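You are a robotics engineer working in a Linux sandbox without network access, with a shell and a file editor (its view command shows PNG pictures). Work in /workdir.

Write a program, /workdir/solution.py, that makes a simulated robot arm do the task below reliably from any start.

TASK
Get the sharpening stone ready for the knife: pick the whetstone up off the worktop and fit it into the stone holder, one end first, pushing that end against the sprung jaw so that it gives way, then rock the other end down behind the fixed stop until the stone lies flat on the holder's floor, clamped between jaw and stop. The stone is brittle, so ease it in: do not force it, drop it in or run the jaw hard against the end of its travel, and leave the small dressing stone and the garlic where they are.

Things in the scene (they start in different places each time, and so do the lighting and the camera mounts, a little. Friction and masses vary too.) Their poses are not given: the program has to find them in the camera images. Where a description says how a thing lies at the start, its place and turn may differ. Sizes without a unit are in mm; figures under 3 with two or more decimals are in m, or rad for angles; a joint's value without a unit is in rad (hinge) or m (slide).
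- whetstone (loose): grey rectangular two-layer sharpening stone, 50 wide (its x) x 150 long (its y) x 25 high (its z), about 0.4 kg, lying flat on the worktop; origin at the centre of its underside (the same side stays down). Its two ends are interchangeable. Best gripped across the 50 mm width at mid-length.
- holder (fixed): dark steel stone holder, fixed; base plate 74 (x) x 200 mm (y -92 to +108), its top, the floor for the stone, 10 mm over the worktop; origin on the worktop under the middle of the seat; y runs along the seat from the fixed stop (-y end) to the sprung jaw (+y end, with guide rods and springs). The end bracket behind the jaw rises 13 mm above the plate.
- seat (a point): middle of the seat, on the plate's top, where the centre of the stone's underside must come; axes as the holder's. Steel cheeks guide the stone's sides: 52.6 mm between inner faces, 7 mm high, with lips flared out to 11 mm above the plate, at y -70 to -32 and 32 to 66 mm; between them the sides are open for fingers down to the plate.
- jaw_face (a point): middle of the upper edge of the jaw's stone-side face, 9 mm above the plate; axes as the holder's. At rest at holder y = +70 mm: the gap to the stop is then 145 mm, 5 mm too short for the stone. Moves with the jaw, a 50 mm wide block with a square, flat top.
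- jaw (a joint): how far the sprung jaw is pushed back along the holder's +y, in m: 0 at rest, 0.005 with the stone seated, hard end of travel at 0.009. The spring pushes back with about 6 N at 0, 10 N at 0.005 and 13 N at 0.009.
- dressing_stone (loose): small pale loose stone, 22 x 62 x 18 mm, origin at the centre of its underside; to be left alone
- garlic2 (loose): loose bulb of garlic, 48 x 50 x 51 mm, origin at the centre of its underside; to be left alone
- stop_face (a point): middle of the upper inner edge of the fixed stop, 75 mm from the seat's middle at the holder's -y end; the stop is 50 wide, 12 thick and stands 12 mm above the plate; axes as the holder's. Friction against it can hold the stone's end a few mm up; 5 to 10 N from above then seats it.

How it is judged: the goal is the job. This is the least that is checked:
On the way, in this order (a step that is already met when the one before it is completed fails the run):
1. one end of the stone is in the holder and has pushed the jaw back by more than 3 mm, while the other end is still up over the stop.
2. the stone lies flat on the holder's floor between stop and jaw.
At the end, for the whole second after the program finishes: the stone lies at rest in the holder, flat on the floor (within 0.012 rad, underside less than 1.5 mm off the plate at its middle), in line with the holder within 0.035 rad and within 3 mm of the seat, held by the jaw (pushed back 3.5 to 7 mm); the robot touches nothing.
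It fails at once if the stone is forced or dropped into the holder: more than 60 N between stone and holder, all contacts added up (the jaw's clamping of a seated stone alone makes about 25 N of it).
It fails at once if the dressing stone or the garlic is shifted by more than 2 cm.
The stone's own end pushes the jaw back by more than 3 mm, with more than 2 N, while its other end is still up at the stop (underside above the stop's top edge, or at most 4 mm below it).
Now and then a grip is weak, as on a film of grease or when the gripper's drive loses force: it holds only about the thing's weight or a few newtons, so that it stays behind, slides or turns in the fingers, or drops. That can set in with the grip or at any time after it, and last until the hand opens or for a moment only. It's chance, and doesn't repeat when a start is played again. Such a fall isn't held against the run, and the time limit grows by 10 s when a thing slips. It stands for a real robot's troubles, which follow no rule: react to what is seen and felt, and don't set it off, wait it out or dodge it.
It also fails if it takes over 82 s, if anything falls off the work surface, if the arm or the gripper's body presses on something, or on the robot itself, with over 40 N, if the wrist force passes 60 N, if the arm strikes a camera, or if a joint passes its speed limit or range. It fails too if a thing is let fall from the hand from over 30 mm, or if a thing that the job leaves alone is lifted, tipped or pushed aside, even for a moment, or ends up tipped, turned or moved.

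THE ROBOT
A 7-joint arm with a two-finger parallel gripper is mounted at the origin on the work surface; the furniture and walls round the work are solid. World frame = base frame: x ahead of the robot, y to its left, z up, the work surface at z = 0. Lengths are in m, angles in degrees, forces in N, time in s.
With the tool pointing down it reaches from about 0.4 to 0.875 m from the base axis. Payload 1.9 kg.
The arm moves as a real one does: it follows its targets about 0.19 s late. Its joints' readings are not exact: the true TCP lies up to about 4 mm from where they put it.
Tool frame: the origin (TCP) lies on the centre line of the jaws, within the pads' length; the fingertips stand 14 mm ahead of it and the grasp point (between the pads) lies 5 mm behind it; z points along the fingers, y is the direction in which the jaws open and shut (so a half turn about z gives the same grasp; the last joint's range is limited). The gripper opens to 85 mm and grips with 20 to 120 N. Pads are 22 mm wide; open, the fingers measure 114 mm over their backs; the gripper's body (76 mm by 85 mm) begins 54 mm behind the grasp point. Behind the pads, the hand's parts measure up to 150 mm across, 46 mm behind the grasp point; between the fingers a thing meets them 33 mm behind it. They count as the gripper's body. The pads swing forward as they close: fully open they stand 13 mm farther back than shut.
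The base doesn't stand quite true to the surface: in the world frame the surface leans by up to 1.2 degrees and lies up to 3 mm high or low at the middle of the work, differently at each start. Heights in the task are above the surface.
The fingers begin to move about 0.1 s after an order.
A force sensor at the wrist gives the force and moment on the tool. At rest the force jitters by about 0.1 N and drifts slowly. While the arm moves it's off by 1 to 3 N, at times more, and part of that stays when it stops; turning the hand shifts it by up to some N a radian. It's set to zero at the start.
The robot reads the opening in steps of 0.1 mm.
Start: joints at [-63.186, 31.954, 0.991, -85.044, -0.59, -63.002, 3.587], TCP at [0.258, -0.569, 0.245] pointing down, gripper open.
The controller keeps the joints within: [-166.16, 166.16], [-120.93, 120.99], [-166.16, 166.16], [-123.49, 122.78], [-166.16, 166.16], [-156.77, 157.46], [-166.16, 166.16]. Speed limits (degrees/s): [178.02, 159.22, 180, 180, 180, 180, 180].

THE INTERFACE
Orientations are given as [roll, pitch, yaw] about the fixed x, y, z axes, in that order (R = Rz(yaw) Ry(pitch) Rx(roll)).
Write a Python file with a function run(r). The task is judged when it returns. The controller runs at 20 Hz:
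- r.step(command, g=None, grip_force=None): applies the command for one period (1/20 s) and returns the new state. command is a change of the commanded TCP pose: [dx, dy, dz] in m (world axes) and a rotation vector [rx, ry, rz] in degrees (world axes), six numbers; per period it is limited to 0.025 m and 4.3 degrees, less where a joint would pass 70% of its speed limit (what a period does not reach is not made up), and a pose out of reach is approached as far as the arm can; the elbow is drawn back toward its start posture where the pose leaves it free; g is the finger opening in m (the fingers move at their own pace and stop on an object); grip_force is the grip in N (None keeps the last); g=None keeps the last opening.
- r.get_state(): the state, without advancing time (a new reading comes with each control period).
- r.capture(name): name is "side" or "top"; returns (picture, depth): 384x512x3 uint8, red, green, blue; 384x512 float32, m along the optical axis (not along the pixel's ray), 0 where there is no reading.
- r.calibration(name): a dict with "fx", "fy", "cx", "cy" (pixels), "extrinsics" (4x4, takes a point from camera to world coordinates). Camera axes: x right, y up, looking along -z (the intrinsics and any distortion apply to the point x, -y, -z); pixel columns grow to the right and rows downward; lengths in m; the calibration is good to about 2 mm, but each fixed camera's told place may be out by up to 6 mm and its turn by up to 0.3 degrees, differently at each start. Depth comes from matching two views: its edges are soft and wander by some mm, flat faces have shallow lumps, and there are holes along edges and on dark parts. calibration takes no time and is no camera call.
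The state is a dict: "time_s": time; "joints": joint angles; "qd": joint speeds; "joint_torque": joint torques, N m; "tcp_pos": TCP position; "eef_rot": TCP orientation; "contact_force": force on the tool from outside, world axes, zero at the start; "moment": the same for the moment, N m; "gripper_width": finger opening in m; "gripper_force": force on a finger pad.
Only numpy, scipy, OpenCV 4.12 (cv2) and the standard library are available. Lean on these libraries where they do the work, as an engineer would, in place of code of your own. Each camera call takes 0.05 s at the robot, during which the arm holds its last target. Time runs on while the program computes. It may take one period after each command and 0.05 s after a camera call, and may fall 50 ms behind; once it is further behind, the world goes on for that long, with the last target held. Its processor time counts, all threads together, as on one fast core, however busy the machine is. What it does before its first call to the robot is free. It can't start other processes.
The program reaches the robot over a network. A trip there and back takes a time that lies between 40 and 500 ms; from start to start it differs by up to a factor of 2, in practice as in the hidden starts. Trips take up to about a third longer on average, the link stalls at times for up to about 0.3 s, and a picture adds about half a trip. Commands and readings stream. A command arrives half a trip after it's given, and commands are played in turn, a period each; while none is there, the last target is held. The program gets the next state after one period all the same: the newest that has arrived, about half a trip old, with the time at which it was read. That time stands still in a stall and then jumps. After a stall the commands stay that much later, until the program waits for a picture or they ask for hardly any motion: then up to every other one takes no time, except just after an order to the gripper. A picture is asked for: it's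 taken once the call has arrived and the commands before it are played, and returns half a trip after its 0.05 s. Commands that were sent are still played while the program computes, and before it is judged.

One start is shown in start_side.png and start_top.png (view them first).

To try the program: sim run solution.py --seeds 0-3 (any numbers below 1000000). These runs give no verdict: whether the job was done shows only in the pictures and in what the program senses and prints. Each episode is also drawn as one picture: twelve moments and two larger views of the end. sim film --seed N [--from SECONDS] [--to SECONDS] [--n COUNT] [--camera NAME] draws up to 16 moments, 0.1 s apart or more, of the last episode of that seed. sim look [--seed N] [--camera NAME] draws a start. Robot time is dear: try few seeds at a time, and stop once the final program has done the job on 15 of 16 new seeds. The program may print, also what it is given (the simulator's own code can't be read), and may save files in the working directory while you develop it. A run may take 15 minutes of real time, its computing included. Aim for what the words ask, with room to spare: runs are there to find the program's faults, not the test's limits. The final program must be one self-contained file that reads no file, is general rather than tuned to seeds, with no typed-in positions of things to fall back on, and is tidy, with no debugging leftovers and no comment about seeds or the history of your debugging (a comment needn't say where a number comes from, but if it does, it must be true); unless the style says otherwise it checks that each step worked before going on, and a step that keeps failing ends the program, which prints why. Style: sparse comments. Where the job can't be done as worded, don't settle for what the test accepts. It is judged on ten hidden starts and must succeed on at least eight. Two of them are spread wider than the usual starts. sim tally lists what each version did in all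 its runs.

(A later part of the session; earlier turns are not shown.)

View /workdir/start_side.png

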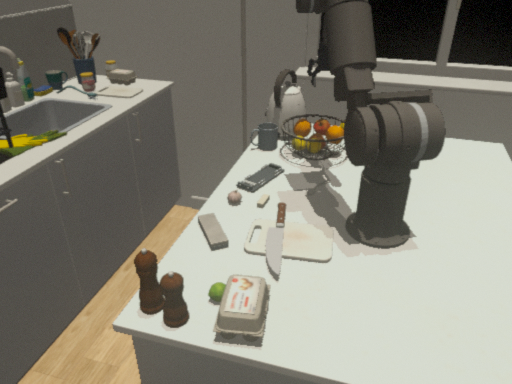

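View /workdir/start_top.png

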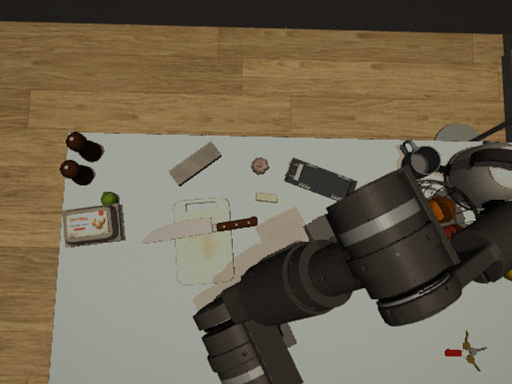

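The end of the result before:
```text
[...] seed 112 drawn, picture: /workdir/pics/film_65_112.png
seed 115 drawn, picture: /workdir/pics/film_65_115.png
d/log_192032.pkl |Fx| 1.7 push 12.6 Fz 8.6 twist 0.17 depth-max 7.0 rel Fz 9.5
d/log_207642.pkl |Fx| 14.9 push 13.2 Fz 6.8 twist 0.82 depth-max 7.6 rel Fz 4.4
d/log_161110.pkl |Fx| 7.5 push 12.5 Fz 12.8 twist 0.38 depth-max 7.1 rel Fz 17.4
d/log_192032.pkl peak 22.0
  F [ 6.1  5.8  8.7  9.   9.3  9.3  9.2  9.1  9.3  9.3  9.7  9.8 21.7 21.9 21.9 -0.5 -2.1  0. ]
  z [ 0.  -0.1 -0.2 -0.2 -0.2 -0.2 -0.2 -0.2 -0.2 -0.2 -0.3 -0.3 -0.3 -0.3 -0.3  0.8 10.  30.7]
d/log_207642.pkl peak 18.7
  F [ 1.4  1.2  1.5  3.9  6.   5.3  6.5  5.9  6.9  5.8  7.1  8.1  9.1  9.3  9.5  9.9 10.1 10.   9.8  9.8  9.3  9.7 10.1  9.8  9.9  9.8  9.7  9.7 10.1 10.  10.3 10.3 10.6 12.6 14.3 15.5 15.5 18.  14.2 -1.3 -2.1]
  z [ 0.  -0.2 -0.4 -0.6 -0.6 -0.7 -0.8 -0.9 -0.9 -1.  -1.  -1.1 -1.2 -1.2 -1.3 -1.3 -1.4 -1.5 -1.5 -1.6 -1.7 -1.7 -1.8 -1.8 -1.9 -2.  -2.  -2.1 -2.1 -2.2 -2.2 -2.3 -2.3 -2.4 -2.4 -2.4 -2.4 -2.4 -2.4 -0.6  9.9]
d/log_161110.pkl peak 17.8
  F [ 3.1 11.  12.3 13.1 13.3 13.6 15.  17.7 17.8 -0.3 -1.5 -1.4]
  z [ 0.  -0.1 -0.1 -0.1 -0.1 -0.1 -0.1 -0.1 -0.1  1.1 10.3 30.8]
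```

```bash
cd /workdir && grep -vE '^\s*(mark|trace)\(' dev.py > solution.py && python3 -m py_compile solution.py && sim run solution.py --seeds 116-119
```

```text
seed 116: ran (59.64 s, 1.56 s of it while the program computed)
  peaks (forces smoothed over 0.04 s; joint_speed as a share of its limit): {'wrist_N': 18.4, 'joint_speed': 0.47}
  printed:
    Looking again: the stone has left the fingers.
    The stone is seated.
seed 117: ran (47.39 s, 1.31 s of it while the program computed)
  peaks (forces smoothed over 0.04 s; joint_speed as a share of its limit): {'wrist_N': 17.43, 'joint_speed': 0.43}
  printed:
    The stone is seated.
seed 118: ran (46.49 s, 1.3 s of it while the program computed)
  peaks (forces smoothed over 0.04 s; joint_speed as a share of its limit): {'wrist_N': 25.92, 'joint_speed': 0.36}
  printed:
    The stone is seated.
seed 119: ran (50.79 s, 1.33 s of it while the program computed)
  peaks (forces smoothed over 0.04 s; joint_speed as a share of its limit): {'wrist_N': 20.12, 'joint_speed': 0.37}
  printed:
    The stone is seated.
seed 116 drawn, picture: /workdir/pics/film_69_116.png
seed 117 drawn, picture: /workdir/pics/film_69_117.png
seed 118 drawn, picture: /workdir/pics/film_69_118.png
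seed 119 drawn, picture: /workdir/pics/film_69_119.png
4 run
```

```bash
cd /workdir && sim run solution.py --seeds 120-123
```

```text
seed 120: ran (49.38 s, 1.22 s of it while the program computed)
  peaks (forces smoothed over 0.04 s; joint_speed as a share of its limit): {'wrist_N': 15.55, 'joint_speed': 0.47}
  printed:
    The stone is seated.
seed 121: ran (49.37 s, 1.23 s of it while the program computed)
  peaks (forces smoothed over 0.04 s; joint_speed as a share of its limit): {'wrist_N': 19.28, 'joint_speed': 0.47}
  printed:
    The stone is seated.
seed 122: ran (50.88 s, 1.23 s of it while the program computed)
  peaks (forces smoothed over 0.04 s; joint_speed as a share of its limit): {'wrist_N': 16.95, 'joint_speed': 0.45}
  printed:
    The stone is seated.
seed 123: ran (49.7 s, 1.25 s of it while the program computed)
  peaks (forces smoothed over 0.04 s; joint_speed as a share of its limit): {'wrist_N': 20.17, 'joint_speed': 0.32}
  printed:
    The stone is seated.
seed 120 drawn, picture: /workdir/pics/film_73_120.png
seed 121 drawn, picture: /workdir/pics/film_73_121.png
seed 122 drawn, picture: /workdir/pics/film_73_122.png
seed 123 drawn, picture: /workdir/pics/film_73_123.png
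4 run
```

```bash
cd /workdir && sim run solution.py --seeds 124-127
```

```text
seed 124: ran (47.98 s, 1.3 s of it while the program computed)
  peaks (forces smoothed over 0.04 s; joint_speed as a share of its limit): {'wrist_N': 21.34, 'joint_speed': 0.34}
  printed:
    The stone is seated.
seed 125: ran (52.63 s, 1.31 s of it while the program computed)
  peaks (forces smoothed over 0.04 s; joint_speed as a share of its limit): {'wrist_N': 17.73, 'joint_speed': 0.43}
  printed:
    The stone is seated.
seed 126: ran (52.88 s, 1.24 s of it while the program computed)
  peaks (forces smoothed over 0.04 s; joint_speed as a share of its limit): {'wrist_N': 17.06, 'joint_speed': 0.41}
  printed:
    The stone is seated.
seed 127: ran (51.03 s, 1.31 s of it while the program computed)
  peaks (forces smoothed over 0.04 s; joint_speed as a share of its limit): {'wrist_N': 18.43, 'joint_speed': 0.46}
  printed:
    The stone is seated.
seed 124 drawn, picture: /workdir/pics/film_77_124.png
seed 125 drawn, picture: /workdir/pics/film_77_125.png
seed 126 drawn, picture: /workdir/pics/film_77_126.png
seed 127 drawn, picture: /workdir/pics/film_77_127.png
4 run
```

```bash
cd /workdir && sim run solution.py --seeds 128-131; sim tally | tail -8
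```

```text
seed 128: ran (45.61 s, 1.34 s of it while the program computed)
  peaks (forces smoothed over 0.04 s; joint_speed as a share of its limit): {'wrist_N': 25.91, 'joint_speed': 0.33}
  printed:
    The stone is seated.
seed 129: ran (48.72 s, 1.29 s of it while the program computed)
  peaks (forces smoothed over 0.04 s; joint_speed as a share of its limit): {'wrist_N': 16.71, 'joint_speed': 0.31}
  printed:
    The stone is seated.
seed 130: ran (47.19 s, 1.23 s of it while the program computed)
  peaks (forces smoothed over 0.04 s; joint_speed as a share of its limit): {'wrist_N': 15.28, 'joint_speed': 0.29}
  printed:
    The stone is seated.
seed 131: ran (49.99 s, 1.23 s of it while the program computed)
  peaks (forces smoothed over 0.04 s; joint_speed as a share of its limit): {'wrist_N': 24.02, 'joint_speed': 0.48}
  printed:
    The stone is seated.
seed 128 drawn, picture: /workdir/pics/film_81_128.png
seed 129 drawn, picture: /workdir/pics/film_81_129.png
seed 130 drawn, picture: /workdir/pics/film_81_130.png
seed 131 drawn, picture: /workdir/pics/film_81_131.png
4 run
version 20, x.py: 2 runs, on seeds 18,103; peak wrist force 23 N, highest fall 0 mm, largest shift of a thing to be left alone 0 mm
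version 21, solution.py: 8 runs, on seeds 104-111; peak wrist force 31 N, highest fall 0 mm, largest shift of a thing to be left alone 0 mm
version 22, x.py: 2 runs, on seeds 107,111; peak wrist force 31 N, highest fall 0 mm, largest shift of a thing to be left alone 0 mm
version 23, x.py: 2 runs, on seeds 107,111; peak wrist force 20 N, highest fall 0 mm, largest shift of a thing to be left alone 0 mm
version 24, solution.py: 4 runs, on seeds 112-115; peak wrist force 27 N, highest fall 0 mm, largest shift of a thing to be left alone 0 mm
version 25, x.py: 1 runs, on seeds 112; peak wrist force 40 N, highest fall 0 mm, largest shift of a thing to be left alone 0 mm
version 26, x.py: 3 runs, on seeds 111-112,115; peak wrist force 22 N, highest fall 0 mm, largest shift of a thing to be left alone 0 mm
version 27, solution.py as it stands: 16 runs, on seeds 116-131; peak wrist force 26 N, highest fall 0 mm, largest shift of a thing to be left alone 0 mm
```

```bash
cd /workdir && python3 - <<'E'
import cv2,glob,numpy as np
tiles=[]
for s in range(116,132):
    im=cv2.imread(sorted(glob.glob(f'pics/film_*_{s}.png'))[-1])
    t=cv2.resize(im[675+155:675+275,60:500],None,fx=2,fy=2,interpolation=cv2.INTER_CUBIC); cv2.putText(t,str(s),(5,22),0,.8,(0,0,255),2); tiles.append(t)
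cv2.imwrite('m.png',np.vstack([np.hstack(tiles[i:i+2]) for i in range(0,16,2)]))
E
grep -nE 'mark|trace|seed|debug|open\(|pickle' solution.py; awk 'length>120' solution.py; sed -n '/^class Insertion/,$p' solution.py
```

View /workdir/m.png

```text
class Insertion:
    """Steers the held stone's nose in the seat's frame, by the measured pose and wrench.

    The joints stick for some mm whenever they reverse under load. The stone therefore goes in
    steeply and is rocked down all the while it slides forward, so that the wrist moves one way.
    """

    def __init__(self, arm, seat, grip, level_rest, tilted_rest):
        self.arm, self.seat = arm, seat
        self.tool_in_nose = pose(-NOSE) @ grip
        self.rests = level_rest, tilted_rest
        self.goal = self.nose(arm.target)
        self.history = [self.goal.copy()] * LAG
        self.trim = np.zeros(6)
        self.between_cheeks = False
        self.jaw = None  # the nose's y at which it met the jaw
        self.sense()

    def nose(self, tool):
        T = inv(self.seat) @ tool @ inv(self.tool_in_nose)
        return np.r_[T[:3, 3], rotvec_of(T)]

    def sense(self):
        tool = self.arm.tool()
        self.at = self.nose(tool)
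        self.tilt, self.tilt_goal = -np.degrees([self.at[3], self.goal[3]])
        level, tilted = self.rests
        wrench = self.arm.wrench() - level - (level - tilted) * self.at[3] / TILT
        self.force, moment = wrench.reshape(2, 3) @ self.seat[:3, :3]
        sensor = apply(inv(self.seat) @ tool, (0, 0, -SENSOR_BEHIND_TCP))
        moment = moment + np.cross(sensor - self.at[:3], self.force)
        self.push = -self.force[1]
        self.rear = -moment[0] / (2 * HALF_LENGTH)  # upward forces at the two ends
        self.front = self.force[2] - self.rear
        self.sideways = self.force[0] + moment[1] / HALF_WIDTH  # points away from a cheek that is touched
        self.twist = moment[2] - HALF_LENGTH * self.force[0]

    def step(self, forward=0.0, up=0.0, rock=0.0):
        """One period at the given rates (mm/s, degrees/s), giving way to the cheeks."""
        dt = self.arm.dt()
        self.goal[1:4] += dt * np.array([forward * MM, up * MM, np.radians(rock)])
        self.history.append(self.goal.copy())
        gain = 0.4 if self.jaw is None else np.array([0.5, 1.5, 1.2, 1.2, 0.7, 0.5])
        rate = gain * (self.history[-LAG] - self.at)
        if self.between_cheeks:  # they do the guiding; steering as well would bounce the nose between them
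            rate[0] = np.clip(0.7 * beyond(self.force[0], 3.5), -5, 5) * MM
        else:
            rate[0] += np.clip(0.7 * beyond(self.force[0], 1.5), -6, 6) * MM
        rate[2] += 0.4 * max(self.force[2] - 12, 0) * MM
        rate[5] += np.radians(0.5 * beyond(self.twist, 0.3))
        limit = np.array([10 * MM, 5 * MM, 4 * MM, 0.01, 0.01, 0.02])
        self.trim = np.clip(self.trim + dt * rate, -limit, limit)
        q = self.goal + self.trim
        self.arm.step(self.seat @ pose(q[:3], q[3:]) @ self.tool_in_nose)
        self.sense()
        if np.linalg.norm(self.force) > 32:
            raise Failure("the stone is jammed")

    def feel(self):
        """Mean lateral force, upward force, its share at the rear and sideways cue over a short pause."""
        felt = []
        for _ in range(4):
            self.step()
            felt.append((self.force[0], self.force[2], self.rear, self.sideways))
        return np.mean(felt, 0)

    def rocking(self, rate):
        """The rate, slowed as the rear end meets something."""
        return rate * np.clip(1 - beyond(self.rear, 2) / 5, 0, 1)

    def riding(self):
        """Upward rate that keeps the nose off the floor; the jaw's friction does not count."""
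        return np.clip(0.4 * (self.front - 3 - 0.45 * self.push), 0, 2)

    def touch_floor(self):
        """Lower the nose between the cheeks, stepping aside from whatever is met before the floor."""
        for _ in range(8):
            while self.force[2] - 0.3 * abs(self.force[0]) < 1.7:
                if self.at[2] < NOSE[2] - 7 * MM:
                    raise Failure("the holder's floor is not felt")
                self.step(up=-4, rock=-0.1)
            x, y, z = self.at[:3]
            z += max(self.force[2] - 2, 0) / 6 * MM  # the hand yields about this much
            self.goal[2] = z
            across, load, rear, sideways = self.feel()
            if load < 1.5:
                self.goal[0] = self.at[0]
                continue
            if rear > 0.5 + 0.25 * load:
                raise Failure("the stone has swivelled in the fingers")
            on_flare = abs(across) > 0.45 * load
            if z - NOSE[2] < (2 * MM if on_flare else 5.5 * MM):
                self.trim[0] = np.clip(self.goal[0] + self.trim[0] - self.at[0], -2 * MM, 2 * MM)  # anti-windup
                self.goal[0], self.goal[2] = self.at[0], z + 1.5 * MM
                self.between_cheeks = True
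                return
            if on_flare:
                self.goal[0] = x + np.sign(across) * 2 * MM
            elif abs(sideways) > 0.45 * load:  # on top of a lip
                self.goal[:3] = x + np.sign(sideways) * 4 * MM, y - 1 * MM, z + 0.5 * MM
            elif y > 53 * MM:  # on top of the jaw
                self.goal[1:3] = y - 7 * MM, z + 0.5 * MM
            else:
                break
            for _ in range(25):
                self.step()
                if self.force[2] < 1.5 and np.linalg.norm(self.at[:2] - self.goal[:2]) < 1.5 * MM:
                    break
        raise Failure("the stone's end does not get down between the cheeks")

    def push_jaw(self):
        def advance(forward, up):
            self.step(forward, up, self.rocking(1.5) * (self.tilt_goal > 6.5))

        for i in range(40):
            if self.force[2] < 3.5:
                break
            advance(0, 1.0 * (i > 12))
        while self.push - 0.35 * (max(self.force[2], 0) + abs(self.force[0])) < 3:
            if self.goal[1] > 85 * MM:
                raise Failure("the jaw is not felt")
            advance(5, self.riding())
        self.jaw = self.at[1] + 0.2 * MM
        while self.goal[1] < self.jaw + JAW_PUSH and self.push < 15:
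            advance(4, self.riding())
        for _ in range(20):
            if self.at[1] > self.jaw + JAW_PUSH - 0.8 * MM or self.push > 15:
                break
            advance(0, self.riding())
        if self.push < 7.5:
            raise Failure("the stone slides in the fingers instead of pushing the jaw")

    def rock_past_stop(self):
        blocked = 0
        while self.tilt > 2.5:
            if self.push < 4.5:
                raise Failure("the jaw has pushed the stone back in the fingers")
            blocked += self.rear > 3
            if blocked > 60 or self.tilt_goal < 0:
                raise Failure("the stone's end does not go down behind the stop")
            if self.push - 0.5 * max(self.rear, 0) > 14.5:  # the jaw is at the end of its travel
                forward = -2.0
            else:
                on_stop = self.rear - abs(self.force[0]) > 2.5
                forward = 1.5 * (on_stop and self.goal[1] < self.jaw + JAW_PUSH + 0.9 * MM)
            self.step(forward, self.riding(), self.rocking(np.interp(self.tilt_goal, (5, 7), (1.5, 2.4))))

    def lay_flat(self):
        """Rock on down to level while letting the jaw bring the stone up against the stop.

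        A firmly gripped stone that lands on both ends is too stiff to stop in time, so the
        rocking ends slowly and what is left of the way is done by the fingertips afterwards.
        """
        def ease(rock):
            slack = self.tilt < 1.5 and self.goal[1] > self.jaw + JAW_SEATED and self.push > 7
            self.step(-2.5 * slack, 0, rock)

        for _ in range(130):
            landed = self.tilt < 1.2 and self.rear - 0.3 * abs(self.force[0]) > 2.5
            if landed or self.force[2] > 12 or self.tilt_goal < 0.1:
                break
            ease(self.rocking(np.interp(self.tilt_goal, (0.3, 1.8), (0.3, 1.5))))
        self.goal[3] = self.at[3]
        for _ in range(15):
            if self.push < 7 or self.at[1] < self.jaw + JAW_SEATED + 0.7 * MM:
                break
            ease(0)

    def back_off(self):
        """Go back until the spring's load is off the hand."""
        for _ in range(40):
            if self.push < 3:
                break
            self.step(forward=-5)


# ---------------------------------------------------------------- the job

def pick(arm, scene):
    """Grip the stone and lift it; returns the tool's pose in the stone's frame, +y being the leading end."""
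    grip = tool_down((0, 0, GRASP_HEIGHT), np.pi / 2)
    grip = min((grip, half_turn(grip)), key=lambda g: abs(wrist_turn(scene.seat @ g)))
    ends = [s for s in (scene.stone, half_turn(scene.stone)) if abs(wrist_turn(s @ grip)) < np.radians(130)]
    stone = min(ends, key=lambda s: abs(wrist_turn(s @ grip) - wrist_turn(scene.seat @ grip)))
    tool = stone @ grip
    arm.move(raised(tool, TRAVEL_HEIGHT - tool[2, 3]), tool @ pose((0, 0, -0.04)), opening=OPENING)
    arm.settle()
    arm.move(tool, speed=0.1)
    arm.wait(0.3)

    # The pads swing forward as they close, so the firm grip waits until the stone hangs in them.
    for opening in np.linspace(OPENING, 44 * MM, 14):
        arm.step(opening=opening, grip=LOOSE_GRIP)
    arm.wait(0.3, 0.0)
    if abs(arm.state["gripper_width"] - 2 * HALF_WIDTH) > 4 * MM:
        raise Failure("the fingers have not closed on the stone's width")
    grip[2, 3] = (inv(stone) @ arm.tool())[2, 3]
    if not arm.creep(lambda: arm.bearing() < -1.5, 0.012, 0.014):
        raise Failure("the stone stays behind")
    arm.holding = True
    arm.wait(0.2, grip=GRIP)
    arm.move(raised(tool, CARRY_HEIGHT - tool[2, 3]), speed=0.17)
    load = arm.wait(0.55) - arm.rest
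    arm.rest = arm.rest + load
    if load[2] > -2:
        raise Failure("the stone's weight is not felt")

    # The weight's moment tells how far from mid-length the grip is.
    R = stone[:3, :3]
    force, moment = load.reshape(2, 3) @ R
    lever = SENSOR_BEHIND_TCP + grip[2, 3] - THICKNESS / 2
    grip[1, 3] = (lever * load[2] * R[2, 1] - moment[0]) / force[2]
    scene.recalibrate(-0.5 * grip[1, 3] * R[:, 1])
    if abs(grip[1, 3]) > 17 * MM:
        raise Failure("the grip is too far from the stone's middle")
    return grip


def carry(arm, scene, grip):
    """Bring the stone over the seat, sight it, and tilt it ready to go in."""
    def holding_at(height, tilt):
        return scene.seat @ pose((0, 57 * MM, height + NOSE[2]), (-tilt, 0, 0)) @ pose(-NOSE) @ grip

    arm.move(holding_at(0.065, 0))
    level_rest = arm.settle()
    scene.sight_held_stone(arm.tool() @ inv(grip))
    arm.move(holding_at(0.035, TILT + 0.03))
    arm.move(holding_at(0.016, TILT), speed=0.05)
    return Insertion(arm, scene.seat, grip, level_rest, arm.settle())


def set_down(arm, floor):
    """Lower the stone, free to swivel in a loose grip, until both its ends are borne."""
    def borne():
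        force, moment = (arm.wrench() - arm.rest).reshape(2, 3) @ arm.tool()[:3, :3]
        rocking = moment[1] - SENSOR_BEHIND_TCP * force[0]
        return -force[2] - abs(rocking) / HALF_LENGTH > 3 or arm.bearing() > 16

    arm.step(grip=LOOSE_GRIP)
    arm.ease_grip(2 * HALF_WIDTH - 0.4 * MM)
    height = arm.target[2, 3] - GRASP_HEIGHT - floor
    if not arm.creep(lambda: arm.bearing() > 10, -0.025, height - 0.027):
        arm.creep(borne, -0.0035, min(height, 0.027) + 0.004)


def fit(arm, scene):
    """One attempt from picking the stone up to letting it go; a failed one puts it down first."""
    insertion = None
    floor = scene.stone[2, 3]
    try:
        grip = pick(arm, scene)
        floor = scene.seat[2, 3]
        insertion = carry(arm, scene, grip)
        insertion.touch_floor()
        scene.recalibrate(insertion.at[0] * scene.seat[:3, 0])
        scene.seat_felt = True
        insertion.push_jaw()
        insertion.rock_past_stop()
        insertion.lay_flat()
    except Failure:
        if arm.holding and insertion:
            insertion.back_off()
        if arm.holding:
            set_down(arm, floor)
        raise
    finally:
        arm.release()


def press(arm, scene):
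    """Seat the stone with the shut fingertips."""
    tool = scene.seat @ tool_down((0, -3 * MM, THICKNESS + TIPS_AHEAD_OF_TCP), np.pi / 2)
    tool = min((tool, half_turn(tool)), key=lambda T: abs(wrist_turn(T) - wrist_turn(arm.target)))
    arm.step(opening=0.0, grip=LOOSE_GRIP)
    arm.move(raised(tool, max(0.022, arm.target[2, 3] - tool[2, 3])), raised(tool, 0.016))
    arm.move(raised(tool, 0.009), speed=0.025)
    arm.settle()
    if not arm.creep(lambda: arm.bearing() > 1.5, -0.0022, 0.02):
        raise Failure("the fingertips do not find the stone")
    for i in range(250):
        if arm.bearing() > PRESS_FORCE:
            arm.step(raised(arm.target, 3 * MM))
            return
        arm.step(raised(arm.target, -0.65 * MM * arm.dt() * (i >= LAG)))
    raise Failure("the stone gives no resistance")


def seat_stone(r):
    arm = Arm(r)
    arm.move(pose((0, 0, TRAVEL_HEIGHT - arm.target[2, 3]), (0, 0, -0.33)) @ arm.target)
    scene = Scene(r)
    for _ in range(ATTEMPTS):
        try:
            if not scene.stone_is_in(9 * MM):
                fit(arm, scene)
            press(arm, scene)
            pressed = True
        except Failure as failure:
            print(f"Looking again: {failure}.")
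            pressed = False
        if pressed and arm.state["time_s"] > TIME_LIMIT - 7:
            arm.move(raised(arm.target, 0.04))
            return "The stone is pressed home; no time is left for a last look."
        arm.stand_aside()
        scene.find_stone()
        if pressed and scene.stone_is_in(4 * MM):
            return "The stone is seated."
    raise Failure(f"the stone is not seated after {ATTEMPTS} attempts")


def run(r):
    try:
        print(seat_stone(r))
    except Failure as failure:
        print(f"Giving up: {failure}.")
```

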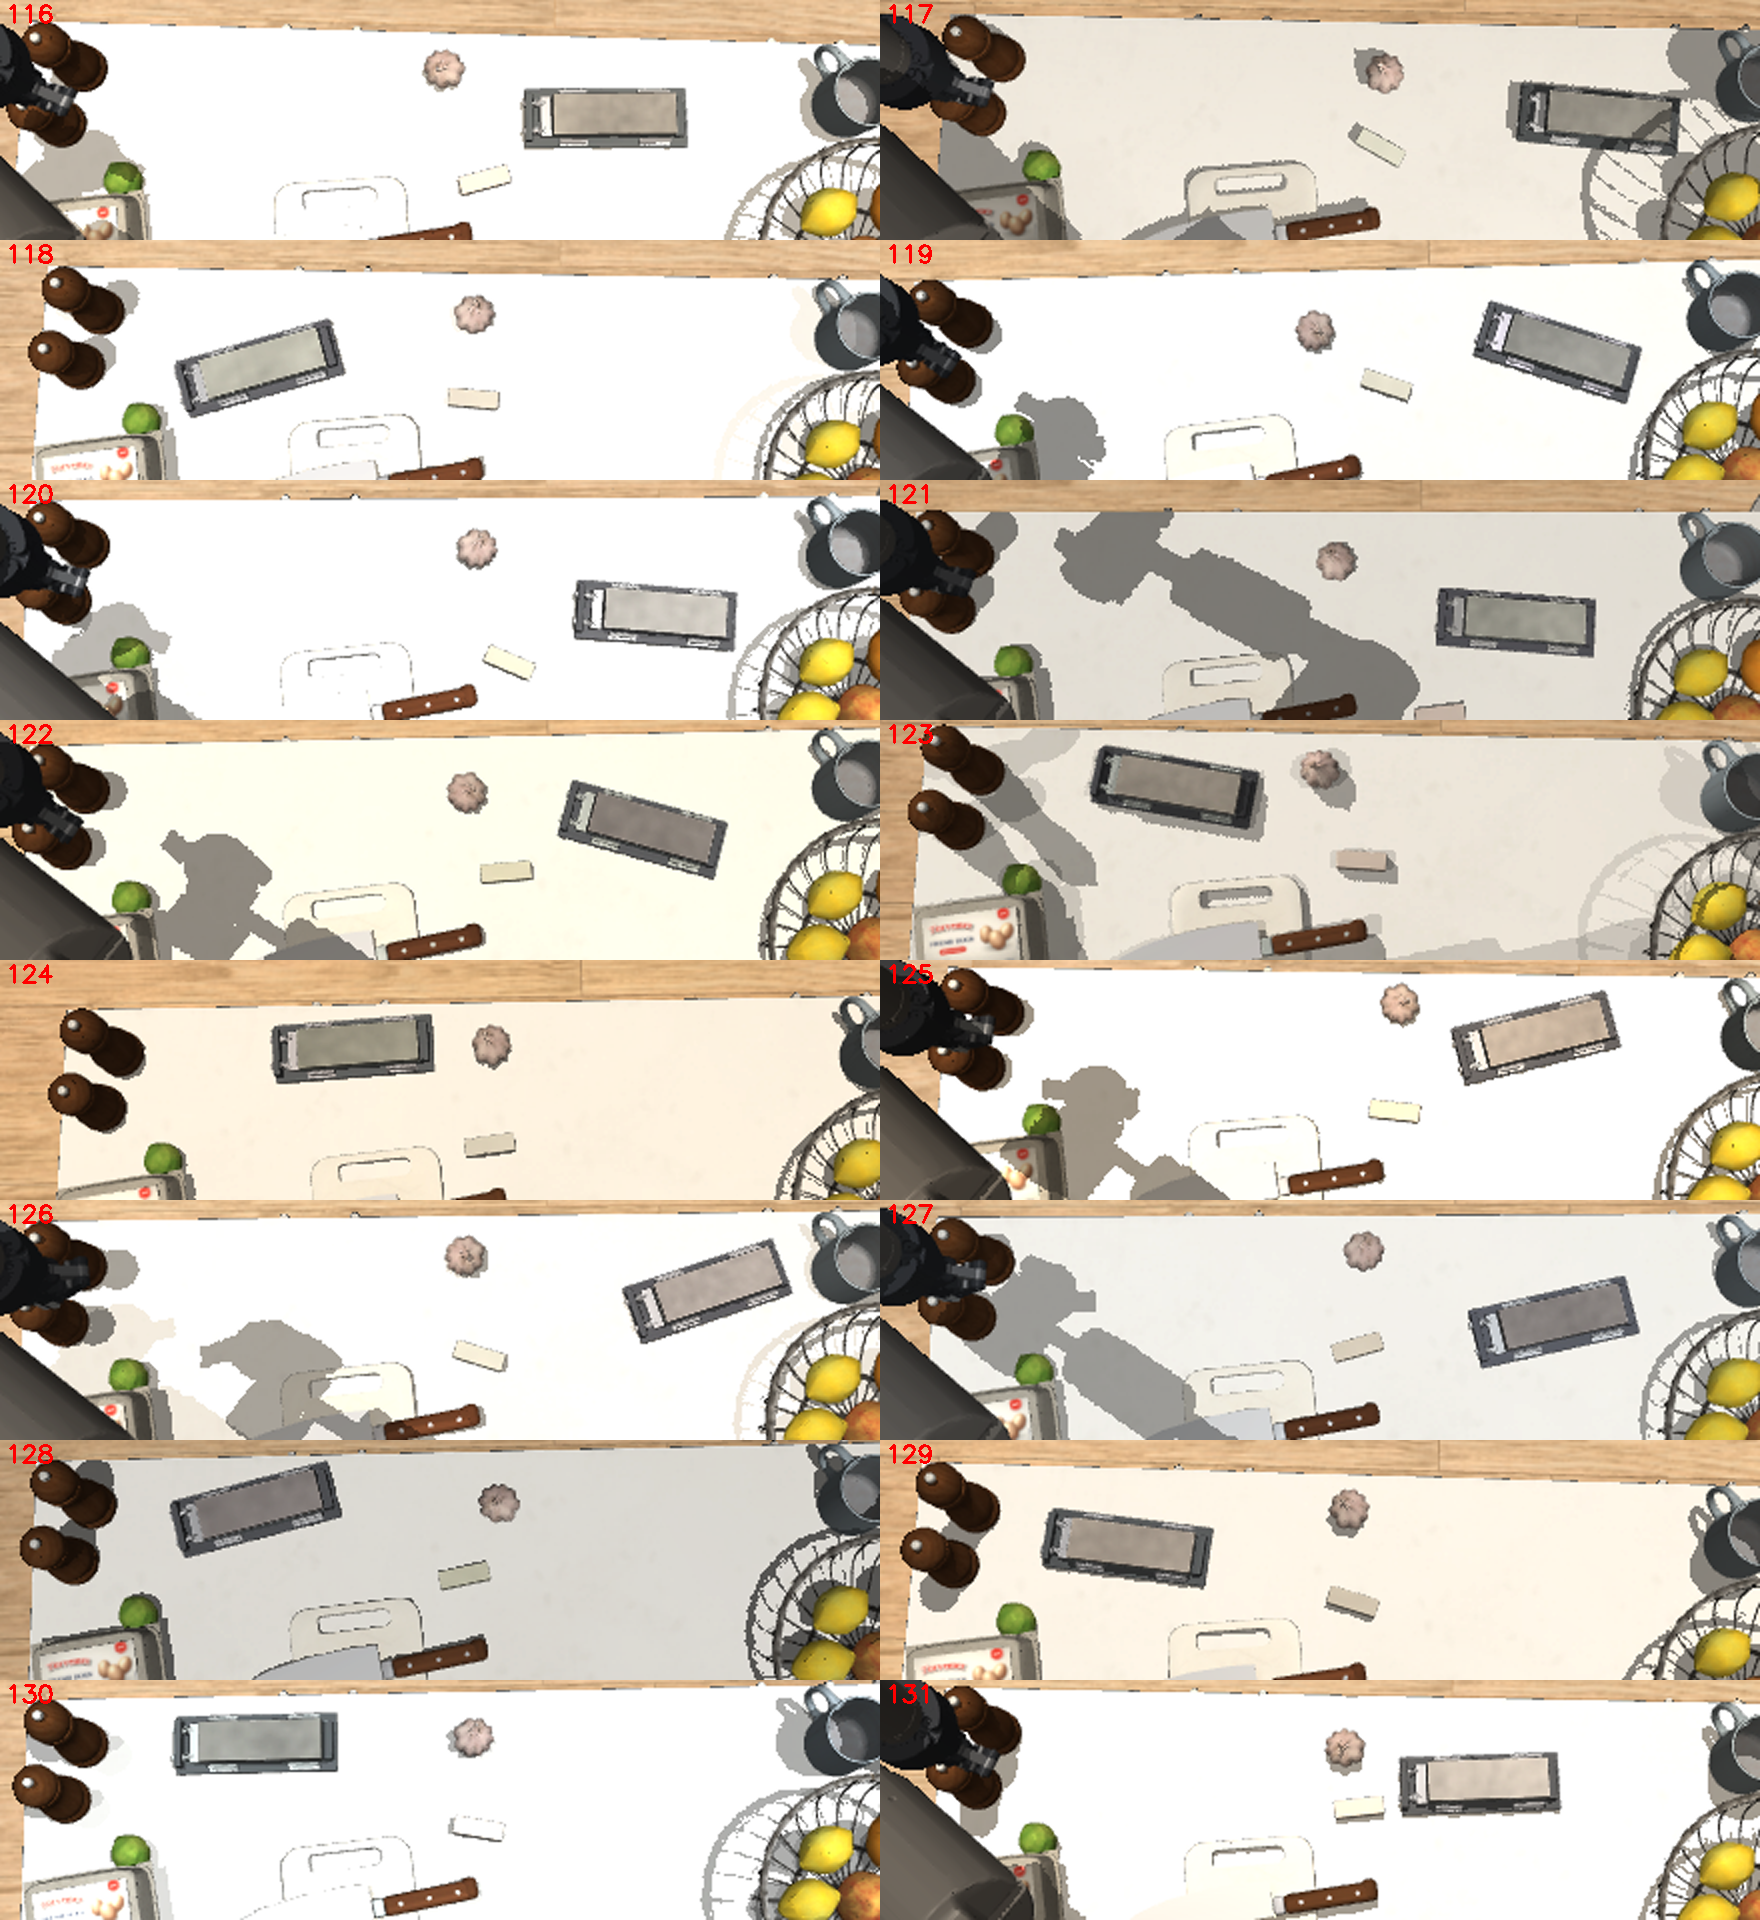

